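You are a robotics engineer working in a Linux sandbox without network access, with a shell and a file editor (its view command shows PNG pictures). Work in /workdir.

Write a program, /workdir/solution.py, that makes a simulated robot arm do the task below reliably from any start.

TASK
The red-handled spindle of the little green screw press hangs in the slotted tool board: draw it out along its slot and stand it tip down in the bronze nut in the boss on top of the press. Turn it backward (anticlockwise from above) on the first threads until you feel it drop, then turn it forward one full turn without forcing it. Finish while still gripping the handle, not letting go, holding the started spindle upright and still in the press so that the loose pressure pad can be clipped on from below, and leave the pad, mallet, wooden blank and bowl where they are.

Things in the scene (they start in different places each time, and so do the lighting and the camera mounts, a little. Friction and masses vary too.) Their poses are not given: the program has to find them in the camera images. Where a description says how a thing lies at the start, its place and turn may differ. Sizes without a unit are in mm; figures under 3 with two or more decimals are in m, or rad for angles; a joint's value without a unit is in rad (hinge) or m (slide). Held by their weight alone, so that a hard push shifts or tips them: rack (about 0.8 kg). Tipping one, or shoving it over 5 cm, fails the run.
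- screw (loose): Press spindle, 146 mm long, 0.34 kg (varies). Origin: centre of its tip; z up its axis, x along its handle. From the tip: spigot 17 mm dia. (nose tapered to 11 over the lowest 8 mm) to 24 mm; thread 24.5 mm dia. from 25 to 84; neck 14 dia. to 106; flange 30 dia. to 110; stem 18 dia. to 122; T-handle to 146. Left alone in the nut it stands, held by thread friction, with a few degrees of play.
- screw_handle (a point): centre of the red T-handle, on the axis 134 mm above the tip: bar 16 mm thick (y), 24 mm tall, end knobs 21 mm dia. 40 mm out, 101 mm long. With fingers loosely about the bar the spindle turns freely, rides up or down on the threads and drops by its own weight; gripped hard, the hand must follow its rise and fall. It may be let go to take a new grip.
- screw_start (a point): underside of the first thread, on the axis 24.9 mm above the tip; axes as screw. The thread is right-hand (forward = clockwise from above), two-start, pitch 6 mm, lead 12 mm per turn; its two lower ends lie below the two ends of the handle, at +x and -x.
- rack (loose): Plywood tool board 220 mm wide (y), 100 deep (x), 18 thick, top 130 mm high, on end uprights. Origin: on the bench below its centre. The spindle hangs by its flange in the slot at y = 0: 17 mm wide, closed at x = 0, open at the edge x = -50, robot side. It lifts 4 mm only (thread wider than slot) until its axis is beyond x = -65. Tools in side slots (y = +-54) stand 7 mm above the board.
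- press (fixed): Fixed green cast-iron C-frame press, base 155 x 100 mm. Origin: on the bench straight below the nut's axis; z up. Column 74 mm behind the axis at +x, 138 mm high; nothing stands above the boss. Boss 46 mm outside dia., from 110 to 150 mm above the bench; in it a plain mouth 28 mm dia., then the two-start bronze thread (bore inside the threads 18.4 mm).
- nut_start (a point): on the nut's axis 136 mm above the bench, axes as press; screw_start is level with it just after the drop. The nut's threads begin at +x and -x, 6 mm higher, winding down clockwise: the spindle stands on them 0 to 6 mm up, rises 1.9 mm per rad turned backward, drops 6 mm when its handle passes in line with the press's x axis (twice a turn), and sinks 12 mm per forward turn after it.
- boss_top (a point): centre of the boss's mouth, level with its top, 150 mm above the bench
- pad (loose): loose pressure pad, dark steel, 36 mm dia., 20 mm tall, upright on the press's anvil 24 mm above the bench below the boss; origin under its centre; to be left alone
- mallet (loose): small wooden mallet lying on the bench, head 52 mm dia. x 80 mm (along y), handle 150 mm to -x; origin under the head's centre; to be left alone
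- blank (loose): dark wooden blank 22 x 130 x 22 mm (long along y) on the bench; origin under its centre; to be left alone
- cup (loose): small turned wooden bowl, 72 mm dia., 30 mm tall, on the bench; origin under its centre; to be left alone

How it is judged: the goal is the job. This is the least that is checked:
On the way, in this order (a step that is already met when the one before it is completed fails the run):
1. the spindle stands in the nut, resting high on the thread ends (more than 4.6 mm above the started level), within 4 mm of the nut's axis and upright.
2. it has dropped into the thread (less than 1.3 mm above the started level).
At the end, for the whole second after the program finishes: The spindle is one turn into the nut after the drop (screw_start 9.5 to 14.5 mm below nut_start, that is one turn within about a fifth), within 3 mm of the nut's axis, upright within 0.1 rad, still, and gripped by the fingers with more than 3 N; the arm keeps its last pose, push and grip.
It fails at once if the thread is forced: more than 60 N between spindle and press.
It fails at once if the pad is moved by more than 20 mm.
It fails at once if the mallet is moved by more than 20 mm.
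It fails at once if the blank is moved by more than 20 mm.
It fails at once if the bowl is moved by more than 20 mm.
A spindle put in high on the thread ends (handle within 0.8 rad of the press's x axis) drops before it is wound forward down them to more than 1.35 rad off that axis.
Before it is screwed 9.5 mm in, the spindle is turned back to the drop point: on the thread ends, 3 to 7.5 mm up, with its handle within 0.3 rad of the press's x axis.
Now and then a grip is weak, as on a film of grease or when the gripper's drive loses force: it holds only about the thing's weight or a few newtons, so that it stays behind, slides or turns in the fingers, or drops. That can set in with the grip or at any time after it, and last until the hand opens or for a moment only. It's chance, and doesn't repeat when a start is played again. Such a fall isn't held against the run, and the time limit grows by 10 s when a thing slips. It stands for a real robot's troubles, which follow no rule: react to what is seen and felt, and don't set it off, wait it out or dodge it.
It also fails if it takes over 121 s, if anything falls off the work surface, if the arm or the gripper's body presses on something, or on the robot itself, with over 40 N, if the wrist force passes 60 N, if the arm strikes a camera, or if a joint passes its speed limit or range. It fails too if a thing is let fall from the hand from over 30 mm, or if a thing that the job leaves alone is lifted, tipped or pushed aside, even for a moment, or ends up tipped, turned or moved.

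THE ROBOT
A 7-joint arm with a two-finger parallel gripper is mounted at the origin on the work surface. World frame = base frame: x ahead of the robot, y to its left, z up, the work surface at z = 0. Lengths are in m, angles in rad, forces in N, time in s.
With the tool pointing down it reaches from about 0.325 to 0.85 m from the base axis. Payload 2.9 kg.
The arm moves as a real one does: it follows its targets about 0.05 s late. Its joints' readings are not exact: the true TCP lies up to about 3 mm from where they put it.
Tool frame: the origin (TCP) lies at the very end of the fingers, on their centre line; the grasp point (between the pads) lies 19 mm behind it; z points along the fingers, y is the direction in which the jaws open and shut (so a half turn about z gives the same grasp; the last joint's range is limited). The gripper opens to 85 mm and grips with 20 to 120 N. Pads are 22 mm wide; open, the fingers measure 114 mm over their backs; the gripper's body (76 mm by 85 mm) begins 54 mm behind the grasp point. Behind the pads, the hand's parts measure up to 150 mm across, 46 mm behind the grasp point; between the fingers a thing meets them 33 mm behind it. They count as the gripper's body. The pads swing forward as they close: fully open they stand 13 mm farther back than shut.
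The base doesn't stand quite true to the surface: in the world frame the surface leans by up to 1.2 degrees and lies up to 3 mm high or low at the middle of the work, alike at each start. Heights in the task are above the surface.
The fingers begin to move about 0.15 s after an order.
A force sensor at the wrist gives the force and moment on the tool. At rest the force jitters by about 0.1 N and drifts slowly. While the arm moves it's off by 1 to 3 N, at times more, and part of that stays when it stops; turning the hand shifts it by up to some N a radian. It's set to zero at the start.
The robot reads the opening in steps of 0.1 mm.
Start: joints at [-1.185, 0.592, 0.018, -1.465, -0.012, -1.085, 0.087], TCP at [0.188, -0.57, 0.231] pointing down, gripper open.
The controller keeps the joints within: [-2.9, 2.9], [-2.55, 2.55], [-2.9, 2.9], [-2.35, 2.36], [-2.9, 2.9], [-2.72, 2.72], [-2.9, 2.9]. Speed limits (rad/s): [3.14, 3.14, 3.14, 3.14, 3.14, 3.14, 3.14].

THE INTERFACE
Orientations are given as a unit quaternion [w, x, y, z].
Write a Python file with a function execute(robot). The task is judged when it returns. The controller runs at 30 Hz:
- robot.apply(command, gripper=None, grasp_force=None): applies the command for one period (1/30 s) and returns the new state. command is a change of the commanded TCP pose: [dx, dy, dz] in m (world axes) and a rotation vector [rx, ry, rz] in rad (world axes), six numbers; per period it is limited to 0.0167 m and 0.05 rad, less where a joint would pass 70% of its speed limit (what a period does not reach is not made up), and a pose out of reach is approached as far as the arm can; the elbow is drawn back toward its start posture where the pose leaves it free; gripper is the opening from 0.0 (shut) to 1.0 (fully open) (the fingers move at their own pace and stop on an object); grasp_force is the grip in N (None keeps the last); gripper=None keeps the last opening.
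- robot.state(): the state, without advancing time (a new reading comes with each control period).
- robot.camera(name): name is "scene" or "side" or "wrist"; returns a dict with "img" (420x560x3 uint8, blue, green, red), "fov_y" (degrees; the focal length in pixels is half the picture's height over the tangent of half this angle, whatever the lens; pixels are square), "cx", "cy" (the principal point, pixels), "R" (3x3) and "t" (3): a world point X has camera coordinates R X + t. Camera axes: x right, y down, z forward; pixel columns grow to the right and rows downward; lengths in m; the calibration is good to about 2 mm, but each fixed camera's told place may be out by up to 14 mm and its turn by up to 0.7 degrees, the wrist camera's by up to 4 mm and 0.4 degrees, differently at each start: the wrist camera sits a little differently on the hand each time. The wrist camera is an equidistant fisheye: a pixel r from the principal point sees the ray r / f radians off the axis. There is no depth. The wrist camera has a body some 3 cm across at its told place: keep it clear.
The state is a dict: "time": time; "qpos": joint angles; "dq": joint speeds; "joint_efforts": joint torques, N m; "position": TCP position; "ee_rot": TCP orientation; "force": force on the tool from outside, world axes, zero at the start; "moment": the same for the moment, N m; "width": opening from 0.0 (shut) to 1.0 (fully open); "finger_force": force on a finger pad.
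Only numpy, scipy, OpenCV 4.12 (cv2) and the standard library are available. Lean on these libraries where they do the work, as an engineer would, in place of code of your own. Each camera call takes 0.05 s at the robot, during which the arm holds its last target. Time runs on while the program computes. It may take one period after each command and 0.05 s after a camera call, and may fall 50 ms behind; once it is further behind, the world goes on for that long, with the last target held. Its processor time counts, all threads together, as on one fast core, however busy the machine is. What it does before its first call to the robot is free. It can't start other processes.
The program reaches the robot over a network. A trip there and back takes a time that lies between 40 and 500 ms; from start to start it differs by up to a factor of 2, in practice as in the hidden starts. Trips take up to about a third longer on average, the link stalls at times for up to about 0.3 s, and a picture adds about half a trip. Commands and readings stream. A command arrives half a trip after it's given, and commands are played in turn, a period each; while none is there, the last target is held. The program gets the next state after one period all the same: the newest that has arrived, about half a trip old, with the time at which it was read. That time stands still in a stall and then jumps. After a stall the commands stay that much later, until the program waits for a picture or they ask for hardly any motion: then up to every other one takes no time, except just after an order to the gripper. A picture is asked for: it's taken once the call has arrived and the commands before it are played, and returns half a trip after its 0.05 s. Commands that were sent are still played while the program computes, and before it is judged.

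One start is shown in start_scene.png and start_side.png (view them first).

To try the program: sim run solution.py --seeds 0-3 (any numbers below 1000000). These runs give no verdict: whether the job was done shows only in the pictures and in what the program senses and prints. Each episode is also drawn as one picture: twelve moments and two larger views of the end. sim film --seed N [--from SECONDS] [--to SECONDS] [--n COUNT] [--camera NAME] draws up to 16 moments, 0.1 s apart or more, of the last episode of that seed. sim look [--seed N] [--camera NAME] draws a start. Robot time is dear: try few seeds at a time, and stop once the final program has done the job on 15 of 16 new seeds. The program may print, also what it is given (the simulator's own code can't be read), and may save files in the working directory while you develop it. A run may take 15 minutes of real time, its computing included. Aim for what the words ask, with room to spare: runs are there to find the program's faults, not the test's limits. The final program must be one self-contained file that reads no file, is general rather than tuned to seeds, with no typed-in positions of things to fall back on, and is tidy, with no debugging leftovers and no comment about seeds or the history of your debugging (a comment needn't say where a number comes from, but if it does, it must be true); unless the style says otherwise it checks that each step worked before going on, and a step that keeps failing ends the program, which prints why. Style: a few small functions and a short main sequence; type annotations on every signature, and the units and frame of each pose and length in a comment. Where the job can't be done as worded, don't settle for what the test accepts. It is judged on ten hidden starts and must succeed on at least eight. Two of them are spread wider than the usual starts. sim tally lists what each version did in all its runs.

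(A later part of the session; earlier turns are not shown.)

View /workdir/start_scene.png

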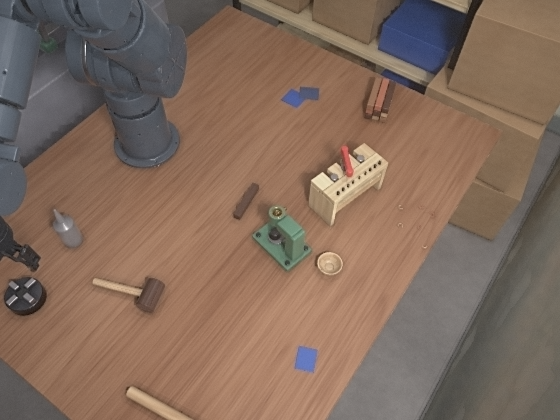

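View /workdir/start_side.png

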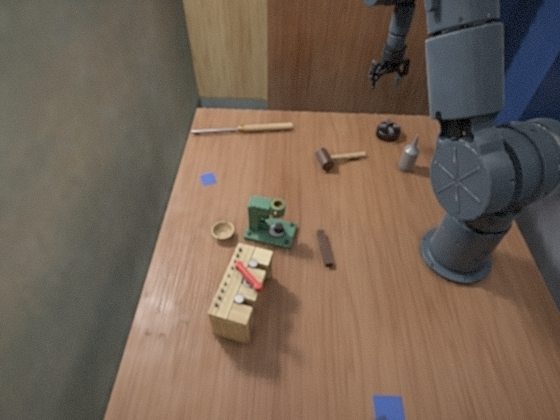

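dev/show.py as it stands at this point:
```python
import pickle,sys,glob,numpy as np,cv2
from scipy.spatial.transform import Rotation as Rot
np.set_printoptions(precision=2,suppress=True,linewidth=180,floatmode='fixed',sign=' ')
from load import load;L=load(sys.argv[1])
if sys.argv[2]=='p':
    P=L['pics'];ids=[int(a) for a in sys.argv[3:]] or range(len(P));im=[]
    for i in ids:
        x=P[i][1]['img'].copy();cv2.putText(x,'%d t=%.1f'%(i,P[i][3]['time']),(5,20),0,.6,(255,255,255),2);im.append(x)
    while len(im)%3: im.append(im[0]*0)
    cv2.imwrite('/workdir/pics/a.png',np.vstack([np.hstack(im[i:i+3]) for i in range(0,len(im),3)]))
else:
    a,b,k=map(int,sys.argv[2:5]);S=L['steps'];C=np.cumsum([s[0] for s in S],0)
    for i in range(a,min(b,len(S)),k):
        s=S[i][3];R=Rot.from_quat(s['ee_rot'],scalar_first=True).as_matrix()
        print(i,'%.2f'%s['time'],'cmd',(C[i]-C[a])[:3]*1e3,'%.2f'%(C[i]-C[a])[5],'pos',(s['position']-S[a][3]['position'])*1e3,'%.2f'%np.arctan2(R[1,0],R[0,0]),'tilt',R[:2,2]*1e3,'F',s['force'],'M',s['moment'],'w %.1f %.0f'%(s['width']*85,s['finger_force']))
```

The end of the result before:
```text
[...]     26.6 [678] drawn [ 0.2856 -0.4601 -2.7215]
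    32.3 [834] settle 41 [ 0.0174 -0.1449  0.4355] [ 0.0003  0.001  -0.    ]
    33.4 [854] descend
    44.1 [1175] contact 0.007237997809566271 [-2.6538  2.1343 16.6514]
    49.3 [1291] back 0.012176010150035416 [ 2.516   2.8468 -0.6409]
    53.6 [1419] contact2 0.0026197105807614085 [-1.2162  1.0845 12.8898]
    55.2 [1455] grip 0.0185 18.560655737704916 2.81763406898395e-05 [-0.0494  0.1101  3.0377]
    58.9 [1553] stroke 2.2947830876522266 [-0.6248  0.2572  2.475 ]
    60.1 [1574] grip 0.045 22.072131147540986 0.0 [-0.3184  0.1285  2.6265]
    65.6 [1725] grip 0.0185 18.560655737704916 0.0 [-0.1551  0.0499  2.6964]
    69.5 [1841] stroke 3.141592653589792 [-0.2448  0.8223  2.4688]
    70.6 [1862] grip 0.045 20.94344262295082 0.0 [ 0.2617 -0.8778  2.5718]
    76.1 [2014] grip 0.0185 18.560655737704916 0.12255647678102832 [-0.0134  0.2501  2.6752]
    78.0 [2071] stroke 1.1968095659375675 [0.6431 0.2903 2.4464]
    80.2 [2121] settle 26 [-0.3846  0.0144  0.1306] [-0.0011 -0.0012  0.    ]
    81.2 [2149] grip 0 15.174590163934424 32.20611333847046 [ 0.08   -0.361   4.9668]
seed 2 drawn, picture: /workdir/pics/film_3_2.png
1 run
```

```bash
cd /workdir; python3 dev/show.py 0 p; python3 dev/show.py 0 300 690 6;  python3 dev/show.py 0 760 960 8; python3 dev/show.py 0 1100 1460 4
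```

View /workdir/pics/a.png

```text
300 13.14 cmd [ 0.00  0.00  0.00] 0.00 pos [ 0.00  0.00  0.00] -0.43 tilt [-1.00  1.72] F [-1.02  0.64  0.84] M [ 0.02  0.15 -0.00] w 85.0 0
306 13.34 cmd [ 0.00  0.00  0.00] 0.00 pos [ 45.31 -15.70 -11.73] -0.44 tilt [ 11.15   4.44] F [ 3.43 -1.61 -2.72] M [-0.14 -0.25 -0.01] w 85.0 0
312 14.02 cmd [ 2.78 -1.50 -0.93] 0.00 pos [ 43.25 -15.07 -14.02] -0.43 tilt [-1.17 -0.21] F [-0.04 -0.73 -0.21] M [-0.01 -0.01 -0.00] w 85.0 0
318 14.22 cmd [ 4.16 -2.24 -1.40] 0.00 pos [ 43.32 -15.22 -13.63] -0.43 tilt [-0.64 -0.85] F [-0.06 -0.15 -0.38] M [-0.01  0.01 -0.01] w 85.0 0
324 14.43 cmd [ 4.16 -2.24 -1.40] 0.00 pos [ 47.68 -13.08 -10.82] -0.43 tilt [ 5.64  2.29] F [ 0.60 -0.46  0.29] M [ 0.01 -0.05  0.00] w 62.5 0
330 14.63 cmd [ 4.16 -2.24 -1.40] 0.00 pos [ 48.66 -14.59 -11.09] -0.43 tilt [ 5.53  2.27] F [ 0.06  0.38  0.48] M [ 0.01  0.01  0.01] w 42.5 0
336 14.82 cmd [ 3.82 -1.69 -2.70] 0.00 pos [ 49.32 -15.32 -11.35] -0.43 tilt [ 5.45  2.29] F [-0.18  0.00 -0.24] M [ 0.01  0.01 -0.00] w 42.5 0
342 15.02 cmd [ 3.34 -1.04 -4.00] 0.00 pos [ 49.76 -15.34 -11.55] -0.43 tilt [ 5.51  2.34] F [-0.21 -0.11  0.08] M [-0.01  0.01  0.00] w 42.5 0
348 15.22 cmd [ 2.90 -0.45 -5.13] 0.00 pos [ 47.27 -15.47 -15.48] -0.43 tilt [-1.45 -0.55] F [ 0.28  0.36 -0.11] M [ 0.00  0.02  0.00] w 42.5 0
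354 15.43 cmd [ 3.21  0.22 -5.24] 0.00 pos [ 45.65 -15.40 -17.64] -0.43 tilt [-5.40 -2.56] F [ 0.44  0.17  0.28] M [ 0.00  0.01  0.01] w 42.5 0
360 15.62 cmd [ 3.83  0.84 -4.97] 0.00 pos [ 44.89 -15.06 -18.45] -0.43 tilt [-6.98 -3.35] F [-0.03  0.09  0.38] M [ 0.01  0.00  0.00] w 42.5 0
366 15.82 cmd [ 4.49  1.33 -4.59] 0.00 pos [ 46.08 -14.07 -18.58] -0.43 tilt [-4.05 -1.88] F [ 0.13  0.55  0.39] M [ 0.02 -0.03 -0.01] w 42.5 0
372 16.02 cmd [ 4.80  1.55 -4.17] 0.00 pos [ 46.85 -13.42 -18.71] -0.43 tilt [-2.40 -1.03] F [ 0.06  0.05  0.47] M [-0.01  0.00  0.00] w 42.5 0
378 16.21 cmd [ 4.94  1.63 -3.73] 0.00 pos [ 47.27 -13.08 -18.82] -0.43 tilt [-1.73 -0.66] F [ 0.12  0.07  0.15] M [-0.00  0.01  0.00] w 42.5 0
384 16.43 cmd [ 5.00  1.65 -3.25] 0.00 pos [ 47.53 -12.89 -18.92] -0.43 tilt [-1.59 -0.56] F [ 0.18  0.07  0.06] M [ 0.01  0.00  0.00] w 42.5 0
390 16.62 cmd [ 5.01  1.64 -2.75] 0.00 pos [ 47.74 -12.77 -19.01] -0.43 tilt [-1.52 -0.48] F [ 0.01  0.21  0.04] M [ 0.00  0.00 -0.00] w 42.5 0
396 16.79 cmd [ 4.96  1.59 -4.92] 0.00 pos [ 47.91 -12.70 -19.07] -0.43 tilt [-1.46 -0.40] F [ 0.06 -0.15 -0.04] M [-0.00 -0.00  0.00] w 42.5 0
402 17.02 cmd [  4.87   1.53 -14.75] 0.00 pos [ 48.17 -12.57 -18.56] -0.43 tilt [-0.71  0.05] F [ 0.58 -0.04 -0.47] M [ 0.01  0.01 -0.00] w 42.5 0
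408 17.23 cmd [  4.62   1.41 -26.75] 0.00 pos [ 48.98 -12.46 -16.63] -0.43 tilt [ 3.30  1.11] F [ 0.23  0.47  0.07] M [-0.01  0.01  0.00] w 42.5 0
414 17.43 cmd [  4.21   1.22 -37.45] 0.00 pos [ 49.79 -11.67 -20.82] -0.43 tilt [ 10.45   4.87] F [-0.06  0.38 -0.27] M [-0.00  0.03 -0.00] w 42.5 0
420 17.63 cmd [  3.60   0.82 -40.74] 0.00 pos [ 48.75 -11.49 -36.09] -0.43 tilt [ 6.30  4.47] F [-0.10 -0.87  1.13] M [-0.01  0.03 -0.01] w 42.5 0
426 17.82 cmd [  3.55   0.76 -40.75] 0.00 pos [ 47.08 -11.53 -50.76] -0.43 tilt [-0.53  3.09] F [ 0.64  0.29  0.02] M [-0.00  0.00  0.01] w 42.5 0
432 18.02 cmd [  3.55   0.76 -40.75] 0.00 pos [ 46.80 -12.17 -54.70] -0.43 tilt [-1.98  0.99] F [-0.09 -0.35  0.14] M [ 0.01  0.01 -0.00] w 42.5 0
438 18.23 cmd [  3.62   0.69 -40.78] 0.00 pos [ 46.85 -12.17 -54.63] -0.43 tilt [-1.83  0.97] F [ 0.29  0.24  0.13] M [ 0.02  0.03  0.00] w 42.5 0
444 18.42 cmd [  3.76   0.60 -40.92] 0.00 pos [ 47.25 -13.11 -54.43] -0.43 tilt [-0.92 -0.93] F [-0.20  0.21  0.10] M [ 0.01  0.02 -0.01] w 42.5 0
450 18.62 cmd [  3.86   0.70 -41.08] 0.00 pos [ 46.45 -13.58 -54.98] -0.43 tilt [-2.39 -1.76] F [-0.06  0.14 -0.09] M [ 0.00  0.01 -0.00] w 42.5 0
456 18.82 cmd [  4.19   0.90 -41.08] 0.00 pos [ 46.36 -13.64 -55.02] -0.43 tilt [-2.53 -1.87] F [ 0.15  0.53 -0.21] M [ 0.02  0.00  0.01] w 42.5 0
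462 18.97 cmd [  4.45   1.18 -41.11] 0.00 pos [ 46.70 -14.10 -54.85] -0.43 tilt [-1.75 -3.18] F [ 0.07  0.41 -0.06] M [ 0.01  0.00 -0.01] w 42.5 0
468 19.23 cmd [  4.65   1.61 -41.16] 0.00 pos [ 47.18 -15.47 -54.91] -0.43 tilt [-1.86 -3.21] F [-0.05  0.11 -0.13] M [ 0.00  0.01  0.00] w 42.5 0
474 19.43 cmd [  4.75   2.27 -41.20] 0.00 pos [ 47.71 -14.92 -54.95] -0.43 tilt [-0.41 -2.00] F [-0.11 -0.07 -0.93] M [-0.00  0.01  0.01] w 42.5 0
480 19.62 cmd [  4.73   2.44 -41.20] 0.00 pos [ 47.55 -12.78 -55.27] -0.43 tilt [-0.40  0.52] F [-0.24 -0.20 -0.19] M [-0.01  0.00 -0.00] w 42.5 0
486 19.82 cmd [  4.73   2.44 -41.20] 0.00 pos [ 47.37 -12.03 -55.39] -0.43 tilt [-0.71  1.27] F [ 0.04 -0.05  0.06] M [ 0.01  0.00 -0.00] w 42.5 0
492 20.03 cmd [  4.73   2.44 -41.20] 0.00 pos [ 47.60 -12.13 -55.32] -0.43 tilt [-0.15  0.36] F [ 0.06 -0.02 -0.07] M [-0.00  0.00 -0.00] w 42.5 0
498 20.23 cmd [  4.73   2.44 -41.20] 0.00 pos [ 47.52 -11.83 -55.38] -0.43 tilt [-0.31  0.69] F [ 0.05  0.17 -0.47] M [ 0.01  0.01  0.01] w 42.5 0
504 20.43 cmd [  4.73   2.44 -41.20] 0.00 pos [ 47.85 -12.65 -55.40] -0.43 tilt [-0.36  0.81] F [-0.10 -0.09 -0.15] M [ 0.00  0.01 -0.01] w 18.1 0
510 20.62 cmd [  4.73   2.44 -41.20] 0.00 pos [ 48.01 -12.69 -55.27] -0.43 tilt [-0.04  0.81] F [ 0.13 -0.16  2.08] M [ 0.02 -0.00  0.01] w 14.8 42
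516 20.81 cmd [  4.73   2.44 -41.20] 0.00 pos [ 47.93 -12.49 -55.29] -0.43 tilt [-0.25  1.04] F [-0.05 -1.13  1.27] M [-0.22 -0.04 -0.00] w 14.8 41
522 21.02 cmd [  4.73   2.44 -41.20] 0.00 pos [ 47.72 -12.07 -55.44] -0.43 tilt [-0.61  1.31] F [ 0.24 -1.37  0.89] M [-0.35 -0.03 -0.01] w 15.3 24
528 21.67 cmd [  4.73   2.44 -39.22] 0.00 pos [ 47.98 -12.17 -54.62] -0.43 tilt [ 0.65  1.16] F [-0.24 -0.77 -2.48] M [-0.15  0.05 -0.01] w 14.8 43
534 21.87 cmd [  4.73   2.44 -39.20] 0.00 pos [ 47.91 -12.13 -54.54] -0.43 tilt [ 0.63  1.17] F [ 0.03 -1.29 -2.99] M [-0.21  0.06 -0.00] w 14.8 43
540 22.07 cmd [  4.73   2.44 -39.20] 0.00 pos [ 48.98 -10.02 -52.73] -0.43 tilt [ 3.85  4.49] F [ 0.47  0.05 -8.67] M [ 0.03  0.01  0.00] w 14.8 42
546 22.27 cmd [  4.60   2.20 -39.23] 0.00 pos [ 49.03 -10.13 -52.76] -0.43 tilt [ 3.82  4.50] F [-0.07  0.41 -7.69] M [ 0.11  0.05  0.01] w 14.8 42
552 22.47 cmd [  4.24   1.49 -39.31] 0.00 pos [ 48.35 -10.61 -52.71] -0.43 tilt [ 1.88  3.27] F [ 0.29 -0.39 -8.88] M [-0.01 -0.06 -0.00] w 14.8 42
558 22.66 cmd [  4.15   0.95 -39.38] 0.00 pos [ 47.92 -10.94 -52.72] -0.43 tilt [ 0.63  2.55] F [ 0.20 -0.43 -8.68] M [-0.04 -0.02  0.00] w 14.8 42
564 22.88 cmd [  4.06   0.44 -39.46] 0.00 pos [ 48.22 -11.10 -52.55] -0.43 tilt [ 1.46  1.64] F [ 0.29  0.57 -8.35] M [ 0.09 -0.05  0.00] w 14.8 42
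570 23.07 cmd [  3.92  -0.01 -39.57] 0.00 pos [ 48.53 -11.93 -52.25] -0.43 tilt [ 1.72  1.73] F [-0.09  0.21 -8.98] M [ 0.05 -0.03  0.00] w 14.8 42
576 23.27 cmd [  3.59  -0.14 -39.93] 0.00 pos [ 48.61 -12.69 -51.40] -0.43 tilt [ 1.65  1.47] F [ 0.80  0.02 -8.72] M [ 0.00 -0.08 -0.01] w 14.8 42
582 23.48 cmd [  3.39  -0.15 -40.36] 0.00 pos [ 48.31 -12.92 -51.41] -0.43 tilt [ 0.87  0.99] F [-0.07 -0.06 -8.34] M [-0.08  0.01 -0.01] w 14.8 42
588 23.66 cmd [  3.26  -0.13 -40.75] 0.00 pos [ 47.17 -13.20 -52.10] -0.43 tilt [-1.10  0.26] F [ 0.17  0.56 -7.99] M [ 0.14  0.07  0.01] w 14.8 42
594 23.86 cmd [  3.54   0.02 -40.88] 0.00 pos [ 46.26 -13.95 -52.73] -0.43 tilt [-2.72 -0.99] F [ 0.19  0.71 -7.22] M [ 0.21  0.03 -0.00] w 14.8 42
600 24.07 cmd [  3.92   0.50 -40.94] 0.00 pos [ 46.01 -15.04 -52.88] -0.43 tilt [-3.25 -2.36] F [-0.15  0.34 -7.75] M [ 0.04  0.07 -0.00] w 14.8 42
606 24.24 cmd [  4.21   1.10 -40.99] 0.00 pos [ 46.09 -15.11 -52.86] -0.43 tilt [-3.06 -2.54] F [-0.14  1.02 -7.28] M [ 0.23  0.10  0.01] w 14.8 42
612 24.48 cmd [  1.56   2.77 -41.06] 0.00 pos [ 47.04 -15.20 -52.80] -0.43 tilt [-0.57 -2.51] F [-0.38 -0.69 -6.65] M [-0.09  0.19  0.01] w 14.8 42
618 24.67 cmd [ -5.29   5.91 -41.13] 0.00 pos [ 47.71 -14.83 -52.80] -0.43 tilt [ 1.33 -1.51] F [-1.04 -1.07 -7.29] M [-0.13  0.28  0.02] w 14.8 42
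624 24.87 cmd [-12.54   9.30 -41.11] 0.00 pos [ 45.43 -13.46 -55.14] -0.43 tilt [ 2.77 -2.61] F [ 0.48  0.18 -2.03] M [-0.01 -0.02  0.02] w 14.8 43
630 25.07 cmd [-19.78  12.68 -40.49] 0.00 pos [ 39.52 -11.13 -55.51] -0.43 tilt [ 5.76 -7.62] F [ 2.84 -2.53 10.56] M [-0.41 -0.64 -0.02] w 14.8 44
636 25.27 cmd [-27.03  16.07 -39.84] 0.00 pos [ 31.56  -8.26 -55.56] -0.43 tilt [ 3.20 -7.96] F [ 2.31 -4.28  7.99] M [-0.78 -0.52 -0.03] w 14.8 44
642 25.47 cmd [-34.28  19.45 -39.18] 0.00 pos [ 23.77  -5.47 -55.60] -0.43 tilt [-0.05 -7.63] F [ 0.79 -4.64  5.26] M [-1.02 -0.33 -0.03] w 14.8 44
648 25.68 cmd [-41.53  22.83 -38.50] 0.00 pos [ 13.84   0.46 -55.69] -0.43 tilt [-4.74 -1.66] F [ 0.30 -2.45 -1.40] M [-0.55 -0.01 -0.01] w 14.8 43
654 25.87 cmd [-49.03  25.46 -37.97] 0.00 pos [  6.15   7.18 -53.20] -0.43 tilt [-2.90  4.67] F [ 0.39  0.15 -3.08] M [ 0.02 -0.00 -0.01] w 14.8 43
660 26.07 cmd [-54.68  26.81 -38.18] 0.00 pos [ -1.01  10.03 -51.47] -0.43 tilt [-1.31  5.83] F [-0.36 -0.14 -2.31] M [-0.01 -0.00 -0.00] w 14.8 43
666 26.27 cmd [-55.77  26.30 -38.56] 0.00 pos [ -8.59  12.25 -51.06] -0.43 tilt [-0.61  5.25] F [-1.14 -0.42 -3.31] M [ 0.00  0.03 -0.00] w 14.8 43
672 26.48 cmd [-55.77  26.30 -38.56] 0.00 pos [-12.31  12.85 -51.35] -0.43 tilt [-0.19  4.21] F [ 0.23 -0.10 -2.95] M [ 0.01  0.02 -0.00] w 14.8 43
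678 26.67 cmd [-55.77  26.30 -38.56] 0.00 pos [-12.27  12.08 -51.49] -0.43 tilt [ 0.09  3.71] F [ 0.10 -0.45 -2.65] M [ 0.01  0.00 -0.01] w 14.8 43
684 26.87 cmd [-55.77  26.30 -38.56] 0.00 pos [-12.31  11.93 -51.51] -0.43 tilt [-0.04  3.79] F [-0.15 -0.50 -2.67] M [ 0.01  0.01 -0.01] w 14.8 43
760 29.84 cmd [ 0.00  0.00  0.00] 0.00 pos [ 0.00  0.00  0.00] -0.86 tilt [-0.29  0.30] F [-1.14 -1.29 -5.12] M [ 0.01 -0.03 -0.01] w 14.8 43
768 30.11 cmd [ -1.02 -12.61  -1.69] -0.02 pos [ -6.58 -91.33   1.74] -0.99 tilt [11.91 -2.48] F [ 0.03 -3.12 -2.44] M [-0.18  0.01 -0.01] w 14.8 43
776 30.38 cmd [ -1.02 -12.61 -32.29] -0.02 pos [ -10.02 -122.04   -0.70] -1.03 tilt [ 6.51 -1.75] F [-0.25 -1.19 -3.14] M [-0.06  0.06  0.00] w 14.8 43
784 30.65 cmd [ -1.02 -12.61 -32.29] -0.02 pos [  -9.61 -117.75  -35.24] -1.03 tilt [-4.15  3.71] F [-1.99 -0.09 -7.37] M [ 0.09  0.13  0.02] w 14.8 43
792 30.92 cmd [ -1.12 -12.83 -32.29] -0.02 pos [  -7.20 -116.46  -37.65] -1.03 tilt [-0.36  7.97] F [-0.22 -0.56 -2.56] M [ 0.01  0.01  0.01] w 14.8 43
800 31.18 cmd [ -1.64 -14.48 -31.87] -0.02 pos [  -8.29 -117.62  -38.19] -1.03 tilt [-1.64  5.47] F [-0.10 -0.54 -3.02] M [-0.00 -0.01 -0.00] w 14.8 43
808 31.43 cmd [ -2.03 -15.63 -32.11] -0.02 pos [  -8.73 -119.50  -36.08] -1.03 tilt [ 1.92  2.06] F [ 0.09 -0.19 -2.55] M [-0.00  0.01 -0.01] w 14.8 43
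816 31.71 cmd [ -2.25 -16.15 -32.68] -0.02 pos [  -9.12 -121.01  -36.00] -1.03 tilt [ 2.25  0.33] F [ 0.02  0.04 -2.81] M [ 0.01  0.00 -0.01] w 14.8 43
824 31.98 cmd [ -2.33 -16.30 -33.13] -0.02 pos [  -9.36 -121.68  -36.60] -1.03 tilt [ 1.61 -0.18] F [-0.00  0.05 -3.17] M [ 0.01  0.00 -0.00] w 14.8 43
832 32.23 cmd [ -2.36 -16.29 -33.38] -0.02 pos [  -9.46 -121.89  -37.06] -1.03 tilt [ 1.10 -0.28] F [-0.05  0.10 -2.88] M [ 0.01 -0.01 -0.00] w 14.8 43
840 32.48 cmd [ -2.36 -16.28 -33.40] -0.02 pos [  -9.49 -121.91  -37.33] -1.03 tilt [ 0.76 -0.26] F [-0.16  0.05 -2.90] M [ 0.01 -0.01 -0.00] w 14.8 43
848 33.25 cmd [ -2.36 -16.28 -33.40] -0.02 pos [  -9.51 -121.88  -37.40] -1.03 tilt [ 0.65 -0.19] F [-0.24 -0.23 -2.94] M [ 0.00  0.00 -0.01] w 14.8 43
856 33.52 cmd [ -2.40 -16.29 -33.48] -0.02 pos [  -9.22 -122.00  -37.74] -1.03 tilt [ 0.09 -0.54] F [-0.06 -0.43 -2.70] M [-0.03 -0.08 -0.00] w 14.8 43
864 33.78 cmd [ -2.32 -16.23 -35.85] -0.02 pos [  -9.72 -121.96  -37.10] -1.03 tilt [ 0.55 -0.31] F [-0.27 -0.18 -2.54] M [-0.01  0.00  0.00] w 14.8 43
872 34.05 cmd [ -2.32 -16.17 -39.75] -0.02 pos [  -9.21 -121.93  -38.57] -1.03 tilt [ 2.20 -0.55] F [ 0.33 -0.09 -2.49] M [ 0.02  0.01 -0.00] w 14.8 43
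880 34.33 cmd [ -2.43 -16.12 -42.84] -0.02 pos [  -9.06 -121.87  -41.12] -1.03 tilt [ 4.21 -0.90] F [ 0.16 -0.12 -2.48] M [ 0.02 -0.01  0.00] w 14.8 43
888 34.59 cmd [ -2.53 -16.10 -43.46] -0.02 pos [  -8.99 -121.88  -43.25] -1.03 tilt [ 5.55 -1.23] F [-0.41  0.43 -2.69] M [ 0.01  0.02 -0.01] w 14.8 43
896 34.85 cmd [ -2.53 -16.10 -44.26] -0.02 pos [  -9.47 -121.58  -46.83] -1.03 tilt [-0.03  0.52] F [-0.14 -0.45 -2.69] M [-0.00  0.00  0.01] w 14.8 43
904 35.10 cmd [ -2.53 -16.10 -45.06] -0.02 pos [ -10.06 -121.68  -47.71] -1.03 tilt [-2.26  0.40] F [-0.06 -0.23 -2.91] M [ 0.01  0.00  0.00] w 14.8 43
912 35.38 cmd [ -2.53 -16.10 -45.86] -0.02 pos [  -9.70 -121.93  -48.55] -1.03 tilt [-1.36 -0.34] F [-0.01  0.01 -2.50] M [-0.00  0.01  0.01] w 14.8 43
920 35.65 cmd [ -2.53 -16.10 -46.66] -0.02 pos [  -9.22 -121.70  -49.37] -1.03 tilt [ 0.07  0.27] F [ 0.46  0.09 -2.67] M [-0.00 -0.02  0.01] w 14.8 43
928 35.92 cmd [ -2.53 -16.10 -47.46] -0.02 pos [ -10.01 -121.82  -50.06] -1.03 tilt [-2.02  0.01] F [ 0.35  0.06 -2.87] M [ 0.00 -0.00  0.01] w 14.8 43
936 36.18 cmd [ -2.53 -16.10 -48.26] -0.02 pos [  -9.54 -121.60  -50.83] -1.03 tilt [-0.57  0.49] F [-0.17  0.42 -2.83] M [ 0.01  0.01  0.00] w 14.8 43
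944 36.45 cmd [ -2.53 -16.10 -49.06] -0.02 pos [  -9.47 -121.96  -52.42] -1.03 tilt [-1.50 -0.18] F [-0.15 -0.38 -2.79] M [ 0.05  0.01 -0.01] w 14.8 43
952 36.72 cmd [ -2.53 -16.10 -49.86] -0.02 pos [ -10.00 -121.58  -53.10] -1.03 tilt [-2.72  0.78] F [ 0.04 -0.19 -2.76] M [-0.01 -0.00  0.00] w 14.8 43
1100 41.64 cmd [ 0.00  0.00  0.00] 0.00 pos [ 0.00  0.00  0.00] -1.03 tilt [-0.56  0.12] F [-0.30  0.99 -2.79] M [ 0.36  0.18  0.01] w 14.8 43
1104 41.79 cmd [ 0.00  0.00 -0.40] 0.00 pos [-0.10  0.02 -1.32] -1.03 tilt [-1.82  0.41] F [-0.37  1.09 -3.42] M [ 0.33  0.06  0.01] w 14.8 43
1108 41.92 cmd [ 0.00  0.00 -0.80] 0.00 pos [-0.08  0.02 -1.72] -1.03 tilt [-1.85  0.39] F [-0.32  1.03 -2.82] M [ 0.33  0.06  0.02] w 14.8 43
1112 42.05 cmd [ 0.00  0.00 -1.20] 0.00 pos [-0.08  0.02 -1.85] -1.03 tilt [-1.56  0.31] F [-0.50  1.03 -2.72] M [ 0.34  0.09  0.01] w 14.8 43
1116 42.16 cmd [ 0.00  0.00 -1.60] 0.00 pos [-0.08  0.01 -2.01] -1.03 tilt [-1.32  0.24] F [-0.41  0.88 -2.66] M [ 0.35  0.11  0.02] w 14.8 43
1120 42.32 cmd [ 0.00  0.00 -2.00] 0.00 pos [ 0.35  0.56 -2.35] -1.03 tilt [-0.67  0.56] F [-0.40  0.39 -2.46] M [ 0.15  0.11  0.00] w 14.8 43
1124 42.46 cmd [ 0.00  0.00 -2.40] 0.00 pos [ 0.33  0.51 -2.53] -1.03 tilt [-0.42  0.47] F [-0.30  0.43 -2.39] M [ 0.17  0.15  0.01] w 14.8 43
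1128 42.58 cmd [ 0.00  0.00 -2.80] 0.00 pos [ 0.23  0.48 -3.68] -1.03 tilt [-1.54  0.71] F [-0.04  0.36 -2.73] M [ 0.13  0.06  0.00] w 14.8 43
1132 42.71 cmd [ 0.00  0.00 -3.20] 0.00 pos [ 0.19  0.45 -4.17] -1.03 tilt [-1.79  0.71] F [-0.23  0.08 -2.46] M [ 0.14  0.06  0.01] w 14.8 43
1136 42.85 cmd [ 0.00  0.00 -3.60] 0.00 pos [ 0.22  0.45 -4.33] -1.03 tilt [-1.44  0.62] F [-0.28  0.22 -2.50] M [ 0.15  0.08 -0.00] w 14.8 43
1140 42.98 cmd [ 0.00  0.00 -4.00] 0.00 pos [ 0.23  0.44 -4.52] -1.03 tilt [-1.14  0.55] F [-0.38  0.15 -2.54] M [ 0.17  0.09 -0.01] w 14.8 43
1144 43.12 cmd [ 0.00  0.00 -4.40] 0.00 pos [ 0.25  0.45 -4.73] -1.03 tilt [-0.82  0.48] F [-0.45  0.26 -2.30] M [ 0.18  0.11  0.00] w 14.8 43
1148 43.26 cmd [ 0.00  0.00 -4.80] 0.00 pos [ 0.28  0.42 -4.87] -1.03 tilt [-0.50  0.36] F [-0.60  0.50 -1.71] M [ 0.21  0.18  0.01] w 14.8 43
1152 43.38 cmd [ 0.00  0.00 -5.00] 0.00 pos [ 0.52  0.22 -5.18] -1.03 tilt [-0.60  0.10] F [-1.28  1.10  6.74] M [ 0.40  0.39 -0.01] w 14.8 44
1156 43.50 cmd [ 0.00  0.00 -5.00] 0.00 pos [ 0.68  0.14 -5.26] -1.03 tilt [-0.33 -0.05] F [-1.79  1.52  9.43] M [ 0.46  0.56 -0.01] w 14.8 44
1160 43.66 cmd [ 0.00  0.00 -5.00] 0.00 pos [ 0.88  0.05 -5.30] -1.03 tilt [ 0.12 -0.23] F [-2.39  1.87 11.57] M [ 0.54  0.74 -0.02] w 14.8 44
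1164 43.79 cmd [ 0.00  0.00 -5.00] 0.00 pos [ 1.05 -0.02 -5.35] -1.03 tilt [ 0.47 -0.39] F [-2.69  2.16 13.78] M [ 0.59  0.91 -0.01] w 14.8 45
1168 43.80 cmd [ 0.00  0.00 -5.00] 0.00 pos [ 1.06 -0.03 -5.35] -1.03 tilt [ 0.48 -0.39] F [-2.75  2.33 13.78] M [ 0.61  0.91 -0.03] w 14.8 45
1172 44.06 cmd [ 0.00  0.00 -5.00] 0.00 pos [ 1.07 -0.03 -5.36] -1.03 tilt [ 0.50 -0.41] F [-2.94  2.19 13.89] M [ 0.60  0.92 -0.02] w 14.8 45
1176 44.17 cmd [ 0.00  0.00 -5.00] 0.00 pos [ 1.07 -0.03 -5.36] -1.03 tilt [ 0.50 -0.40] F [-2.87  2.17 13.78] M [ 0.61  0.92 -0.03] w 14.8 45
1180 44.33 cmd [ 0.00  0.00 -5.00] 0.00 pos [ 1.07 -0.03 -5.36] -1.03 tilt [ 0.50 -0.41] F [-2.88  2.26 13.76] M [ 0.60  0.93 -0.02] w 14.8 45
1184 45.77 cmd [ 0.00  0.00 -4.93] 0.02 pos [ 1.07 -0.03 -5.36] -1.03 tilt [ 0.50 -0.41] F [-2.89  2.21 13.72] M [ 0.60  0.92 -0.02] w 14.8 45
1188 45.92 cmd [ 0.00  0.00 -4.79] 0.05 pos [ 1.07 -0.03 -5.36] -1.03 tilt [ 0.50 -0.40] F [-2.90  2.21 13.74] M [ 0.60  0.91 -0.02] w 14.8 45
1192 46.03 cmd [ 0.00  0.00 -4.64] 0.09 pos [ 1.01 -0.05 -5.39] -1.02 tilt [ 0.53 -0.28] F [-2.67  2.55 16.56] M [ 0.70  0.80 -0.05] w 14.8 45
1196 46.19 cmd [ 0.00  0.00 -4.40] 0.12 pos [ 0.60 -1.66 -5.56] -0.98 tilt [-0.57 -1.48] F [-2.39  5.85 29.72] M [ 1.61  0.65 -0.09] w 14.8 47
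1200 46.32 cmd [ 0.00  0.00 -4.01] 0.16 pos [ 0.94 -2.41 -5.76] -0.95 tilt [-1.30 -2.55] F [-3.12  5.18 36.75] M [ 1.51  0.85 -0.11] w 14.8 48
1204 46.45 cmd [ 0.00  0.00 -3.53] 0.20 pos [ 1.32 -2.87 -5.93] -0.92 tilt [-1.67 -3.06] F [-3.21  4.60 45.54] M [ 1.69  0.84 -0.23] w 14.8 49
1208 46.58 cmd [ 0.00  0.00 -3.00] 0.23 pos [ 1.80 -3.29 -6.11] -0.88 tilt [-2.02 -3.72] F [-3.71  4.53 49.45] M [ 1.60  0.90 -0.15] w 14.8 50
1212 46.71 cmd [ 0.00  0.00 -2.46] 0.27 pos [ 1.69 -3.18 -6.10] -0.85 tilt [-2.08 -3.37] F [-2.87  4.35 44.36] M [ 1.46  0.70 -0.19] w 14.8 49
1216 46.84 cmd [ 0.00  0.00 -1.94] 0.30 pos [ 1.67 -3.12 -5.98] -0.81 tilt [-2.05 -3.18] F [-2.88  4.73 41.41] M [ 1.39  0.63 -0.20] w 14.8 49
1220 46.98 cmd [ 0.00  0.00 -1.45] 0.34 pos [ 1.71 -3.03 -5.88] -0.78 tilt [-2.00 -2.99] F [-1.81  4.02 38.47] M [ 1.33  0.60 -0.18] w 14.8 48
1224 47.12 cmd [ 0.00  0.00 -0.99] 0.37 pos [ 1.73 -2.98 -5.75] -0.74 tilt [-1.96 -2.82] F [-2.37  4.37 34.61] M [ 1.25  0.59 -0.19] w 14.8 48
1228 47.25 cmd [ 0.00  0.00 -0.58] 0.41 pos [ 1.74 -2.92 -5.63] -0.71 tilt [-1.93 -2.66] F [-2.54  4.18 32.75] M [ 1.22  0.61 -0.18] w 14.8 48
1232 47.38 cmd [ 0.00  0.00 -0.19] 0.44 pos [ 1.70 -2.86 -5.53] -0.67 tilt [-2.00 -2.50] F [-2.72  3.50 30.57] M [ 1.19  0.66 -0.14] w 14.8 47
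1236 47.52 cmd [ 0.00  0.00  0.17] 0.48 pos [ 1.64 -2.79 -5.47] -0.63 tilt [-2.13 -2.32] F [-3.47  3.68 29.27] M [ 1.17  0.70 -0.14] w 14.8 47
1240 47.65 cmd [ 0.00  0.00  0.51] 0.52 pos [ 1.57 -2.71 -5.43] -0.60 tilt [-2.27 -2.10] F [-3.08  3.87 26.89] M [ 1.14  0.71 -0.13] w 14.8 47
1244 47.77 cmd [ 0.00  0.00  0.82] 0.55 pos [ 1.50 -2.62 -5.41] -0.57 tilt [-2.43 -1.89] F [-3.69  3.70 24.65] M [ 1.12  0.73 -0.14] w 14.8 47
1248 47.92 cmd [ 0.00  0.00  1.10] 0.59 pos [ 1.51 -2.51 -5.39] -0.53 tilt [-2.47 -1.67] F [-2.80  4.00 22.41] M [ 1.07  0.71 -0.11] w 14.8 46
1252 48.05 cmd [ 0.00  0.00  1.21] 0.62 pos [ 1.59 -2.15 -5.68] -0.49 tilt [-2.46 -1.08] F [-1.14  1.34  1.35] M [ 0.69  0.25  0.01] w 14.8 43
1256 48.19 cmd [ 0.00  0.00  1.21] 0.66 pos [ 0.30 -1.14 -8.07] -0.45 tilt [-6.40  1.25] F [ 1.41  0.32 -6.96] M [ 0.24 -0.55  0.01] w 14.8 42
1260 48.32 cmd [ 0.00  0.00  1.21] 0.69 pos [ 1.05 -1.02 -5.09] -0.42 tilt [-1.99 -0.39] F [-0.56  0.86 -2.89] M [ 0.12 -0.02  0.01] w 14.8 43
1264 48.45 cmd [ 0.00  0.00  1.21] 0.73 pos [ 1.53 -0.88 -1.78] -0.38 tilt [ 2.46 -1.66] F [-0.28  0.78 -2.80] M [ 0.17  0.09  0.00] w 14.8 43
1268 48.58 cmd [ 0.00  0.00  1.21] 0.76 pos [ 0.74 -0.63 -0.83] -0.34 tilt [ 1.10 -1.62] F [ 0.62 -0.23 -3.32] M [ 0.02 -0.01 -0.01] w 14.8 43
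1272 48.70 cmd [ 0.00  0.00  1.21] 0.80 pos [ 0.44 -0.28 -0.90] -0.32 tilt [ 0.09 -1.10] F [ 0.33  0.83 -3.43] M [ 0.02  0.01 -0.00] w 14.8 43
1276 48.85 cmd [ 0.00  0.00  1.21] 0.80 pos [ 0.29 -0.12 -0.89] -0.28 tilt [-0.42 -0.92] F [-0.07  0.67 -3.33] M [ 0.00 -0.07  0.01] w 14.8 43
1280 48.98 cmd [ 0.00  0.00  1.21] 0.80 pos [ 0.22 -0.06 -0.78] -0.24 tilt [-0.54 -0.90] F [ 0.06  0.41 -3.12] M [ 0.01 -0.11  0.01] w 14.8 43
1284 49.11 cmd [ 0.00  0.00  1.21] 0.80 pos [ 0.16 -0.00 -0.72] -0.22 tilt [-0.70 -0.89] F [ 0.38  0.28 -3.07] M [-0.03 -0.15  0.01] w 14.8 43
1288 49.25 cmd [ 0.00  0.00  1.21] 0.80 pos [-0.07 -0.19 -0.70] -0.22 tilt [-0.99 -1.03] F [ 0.91  0.73 -3.13] M [ 0.14 -0.32  0.00] w 14.8 43
1292 49.38 cmd [ 0.00  0.00  1.01] 0.80 pos [-1.34 -1.90 -0.24] -0.23 tilt [-1.05 -3.11] F [ 2.87  3.03 -3.88] M [ 1.04 -0.97  0.01] w 14.8 43
1296 49.52 cmd [ 0.00  0.00  0.61] 0.80 pos [-1.82 -0.92  0.09] -0.23 tilt [-0.49 -2.55] F [ 3.65  1.48 -3.81] M [ 0.51 -1.16  0.02] w 14.8 43
1300 49.65 cmd [ 0.00  0.00  0.21] 0.80 pos [-1.06 -0.72  1.63] -0.23 tilt [ 1.38 -2.98] F [ 2.15  1.71 -3.02] M [ 0.38 -0.68 -0.01] w 14.8 43
1304 49.78 cmd [ 0.00  0.00 -0.19] 0.80 pos [-0.85 -0.43  0.93] -0.23 tilt [ 0.10 -2.37] F [ 1.58  1.02 -2.79] M [ 0.23 -0.63  0.00] w 14.8 43
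1308 49.92 cmd [ 0.00  0.00 -0.59] 0.80 pos [-0.93 -0.09 -1.05] -0.23 tilt [-2.62 -1.21] F [ 2.71  0.36 -2.70] M [ 0.05 -0.83  0.01] w 14.8 43
1312 50.04 cmd [ 0.00  0.00 -0.99] 0.80 pos [-0.96  0.02 -1.86] -0.23 tilt [-3.62 -0.74] F [ 2.75 -0.55 -2.71] M [-0.01 -0.92  0.01] w 14.8 43
1316 50.18 cmd [ 0.00  0.00 -1.39] 0.80 pos [-1.08  0.11 -2.25] -0.23 tilt [-4.07 -0.48] F [ 3.13 -0.42 -2.35] M [-0.07 -1.00  0.01] w 14.8 43
1320 50.32 cmd [ 0.00  0.00 -1.79] 0.80 pos [-1.23  0.21 -2.63] -0.23 tilt [-4.54 -0.25] F [ 3.38 -0.28 -2.11] M [-0.14 -1.13  0.01] w 14.8 43
1324 50.44 cmd [ 0.00  0.00 -2.19] 0.80 pos [-1.38  0.28 -3.03] -0.23 tilt [-5.06 -0.05] F [ 4.08 -0.39 -2.09] M [-0.19 -1.25  0.00] w 14.8 43
1328 50.58 cmd [ 0.00  0.00 -2.59] 0.80 pos [-1.33  0.27 -3.60] -0.23 tilt [-4.72 -0.05] F [ 3.14 -0.18 -2.10] M [-0.13 -0.92  0.01] w 14.8 43
1332 50.73 cmd [ 0.00  0.00 -2.99] 0.80 pos [-1.12  0.21 -4.31] -0.23 tilt [-3.90 -0.18] F [ 2.62 -0.51 -2.60] M [-0.09 -0.79  0.01] w 14.8 43
1336 50.85 cmd [ 0.00  0.00 -3.39] 0.80 pos [-1.09  0.23 -4.85] -0.23 tilt [-3.57 -0.23] F [ 2.50  0.03 -2.69] M [-0.11 -0.74  0.01] w 14.8 43
1340 50.99 cmd [ 0.00  0.00 -3.79] 0.80 pos [-0.53  0.11 -4.89] -0.23 tilt [-2.58 -0.41] F [ 1.25  0.25 -2.55] M [-0.02 -0.38  0.00] w 14.8 43
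1344 51.12 cmd [ 0.00  0.00 -4.19] 0.80 pos [-0.44  0.08 -5.30] -0.23 tilt [-2.25 -0.51] F [ 1.09  0.35 -2.94] M [-0.04 -0.32  0.00] w 14.8 43
1348 51.26 cmd [ 0.00  0.00 -4.59] 0.80 pos [-0.34  0.07 -5.73] -0.23 tilt [-1.96 -0.58] F [ 0.64  0.48 -2.98] M [-0.02 -0.25  0.00] w 14.8 43
1352 51.39 cmd [ 0.00  0.00 -4.99] 0.80 pos [-0.26  0.06 -6.11] -0.23 tilt [-1.74 -0.62] F [ 0.74  0.12 -2.84] M [-0.02 -0.20 -0.00] w 14.8 43
1356 51.52 cmd [ 0.00  0.00 -5.39] 0.80 pos [-0.20  0.06 -6.48] -0.23 tilt [-1.60 -0.65] F [ 0.54  0.22 -2.94] M [-0.03 -0.16  0.01] w 14.8 43
1360 51.65 cmd [ 0.00  0.00 -5.79] 0.80 pos [-0.15  0.05 -6.86] -0.23 tilt [-1.48 -0.68] F [ 0.57 -0.15 -2.64] M [-0.03 -0.12  0.00] w 14.8 43
1364 51.78 cmd [ 0.00  0.00 -6.19] 0.80 pos [-0.12  0.05 -7.26] -0.23 tilt [-1.39 -0.69] F [ 0.23  0.22 -2.75] M [-0.02 -0.10 -0.01] w 14.8 43
1368 51.91 cmd [ 0.00  0.00 -6.59] 0.80 pos [-0.09  0.05 -7.62] -0.23 tilt [-1.33 -0.70] F [ 0.09  0.28 -2.60] M [-0.01 -0.11  0.01] w 14.8 43
1372 52.05 cmd [ 0.00  0.00 -6.99] 0.80 pos [-0.07  0.05 -8.05] -0.23 tilt [-1.28 -0.71] F [ 0.34  0.11 -2.71] M [-0.01 -0.09  0.00] w 14.8 43
1376 52.19 cmd [ 0.00  0.00 -7.39] 0.80 pos [-0.05  0.05 -8.46] -0.23 tilt [-1.24 -0.72] F [ 0.56  0.41 -2.60] M [-0.00 -0.06 -0.00] w 14.8 43
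1380 52.31 cmd [ 0.00  0.00 -7.79] 0.80 pos [-0.04  0.05 -8.81] -0.23 tilt [-1.21 -0.72] F [ 0.32  0.20 -2.89] M [-0.02 -0.06  0.01] w 14.8 43
1384 52.45 cmd [ 0.00  0.00 -8.19] 0.80 pos [-0.03  0.05 -9.23] -0.23 tilt [-1.19 -0.72] F [ 0.37  0.17 -3.08] M [-0.01 -0.05 -0.00] w 14.8 43
1388 52.58 cmd [ 0.00  0.00 -8.59] 0.80 pos [ 0.00 -0.03 -9.53] -0.23 tilt [-1.07 -0.88] F [-0.04  0.11 -1.46] M [-0.02 -0.00  0.00] w 14.8 43
1392 52.72 cmd [ 0.00  0.00 -8.99] 0.80 pos [ 0.11 -0.13 -9.67] -0.23 tilt [-0.70 -1.08] F [-0.48  0.13  0.96] M [ 0.04  0.09 -0.01] w 14.8 43
1396 52.83 cmd [ 0.00  0.00 -9.19] 0.80 pos [ 0.24 -0.18 -9.77] -0.23 tilt [-0.33 -1.24] F [-0.82  0.19  4.00] M [ 0.12  0.18 -0.02] w 14.8 44
1400 52.98 cmd [ 0.00  0.00 -9.19] 0.80 pos [ 0.39 -0.30 -9.91] -0.23 tilt [ 0.10 -1.52] F [-0.81  0.64  8.58] M [ 0.22  0.29 -0.03] w 14.8 44
1404 53.11 cmd [ 0.00  0.00 -9.19] 0.80 pos [ 0.45 -0.38 -9.99] -0.23 tilt [ 0.41 -1.75] F [-1.05  0.85 11.13] M [ 0.30  0.33 -0.03] w 14.8 45
1408 53.25 cmd [ 0.00  0.00 -9.19] 0.80 pos [  0.36  -0.37 -10.01] -0.23 tilt [ 0.41 -1.80] F [-0.99  0.98 11.56] M [ 0.30  0.29 -0.03] w 14.8 45
1412 53.38 cmd [ 0.00  0.00 -9.19] 0.80 pos [  0.31  -0.36 -10.01] -0.23 tilt [ 0.40 -1.79] F [-1.20  0.92 10.39] M [ 0.24  0.28 -0.02] w 14.8 45
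1416 53.52 cmd [ 0.00  0.00 -9.19] 0.80 pos [ 0.55 -0.41 -9.97] -0.23 tilt [ 0.64 -1.78] F [-1.44  1.04  9.68] M [ 0.27  0.43 -0.03] w 14.8 45
1420 53.64 cmd [ 0.00  0.00 -9.19] 0.80 pos [ 0.56 -0.42 -9.98] -0.23 tilt [ 0.66 -1.79] F [-1.49  1.16  9.96] M [ 0.29  0.43 -0.03] w 14.8 45
1424 53.79 cmd [ 0.00  0.00 -9.19] 0.80 pos [ 0.57 -0.42 -9.98] -0.23 tilt [ 0.71 -1.80] F [-1.45  1.12  9.80] M [ 0.29  0.45 -0.02] w 14.8 45
1428 54.37 cmd [ 0.00  0.00 -9.19] 0.80 pos [ 0.61 -0.44 -9.99] -0.23 tilt [ 0.83 -1.85] F [-1.59  1.11 10.04] M [ 0.29  0.47 -0.03] w 14.8 45
1432 54.49 cmd [ 0.00  0.00 -9.19] 0.80 pos [ 0.61 -0.44 -9.99] -0.23 tilt [ 0.82 -1.85] F [-1.61  1.12 10.08] M [ 0.30  0.47 -0.04] w 14.8 45
1436 54.61 cmd [ 0.00  0.00 -9.19] 0.80 pos [ 0.61 -0.44 -9.99] -0.23 tilt [ 0.82 -1.85] F [-1.48  1.10 10.10] M [ 0.31  0.46 -0.02] w 14.8 45
1440 54.75 cmd [ 0.00  0.00 -9.19] 0.80 pos [  0.32  -0.14 -10.77] -0.23 tilt [-0.20 -1.23] F [-0.50  0.51 -0.49] M [ 0.01  0.03 -0.01] w 18.4 0
1444 54.89 cmd [ 0.00  0.00 -9.19] 0.80 pos [  0.01  -0.21 -11.20] -0.23 tilt [-0.77 -0.60] F [-0.35 -0.09  0.29] M [-0.08  0.02  0.01] w 18.6 0
1448 55.02 cmd [ 0.00  0.00 -9.19] 0.80 pos [  0.06   0.18 -11.39] -0.23 tilt [-1.14 -0.63] F [-0.09  0.23 -0.01] M [-0.00 -0.00  0.00] w 18.6 0
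1452 55.16 cmd [ 0.00  0.00 -9.19] 0.80 pos [ -0.02   0.15 -11.39] -0.23 tilt [-1.27 -0.84] F [-0.59 -0.13 -0.02] M [-0.00  0.00 -0.01] w 18.6 0
1456 55.30 cmd [ 0.00  0.00 -9.19] 0.80 pos [ -0.16  -0.03 -11.36] -0.23 tilt [-1.39 -1.13] F [-0.45  0.33  0.17] M [ 0.00 -0.01 -0.01] w 18.6 0
```

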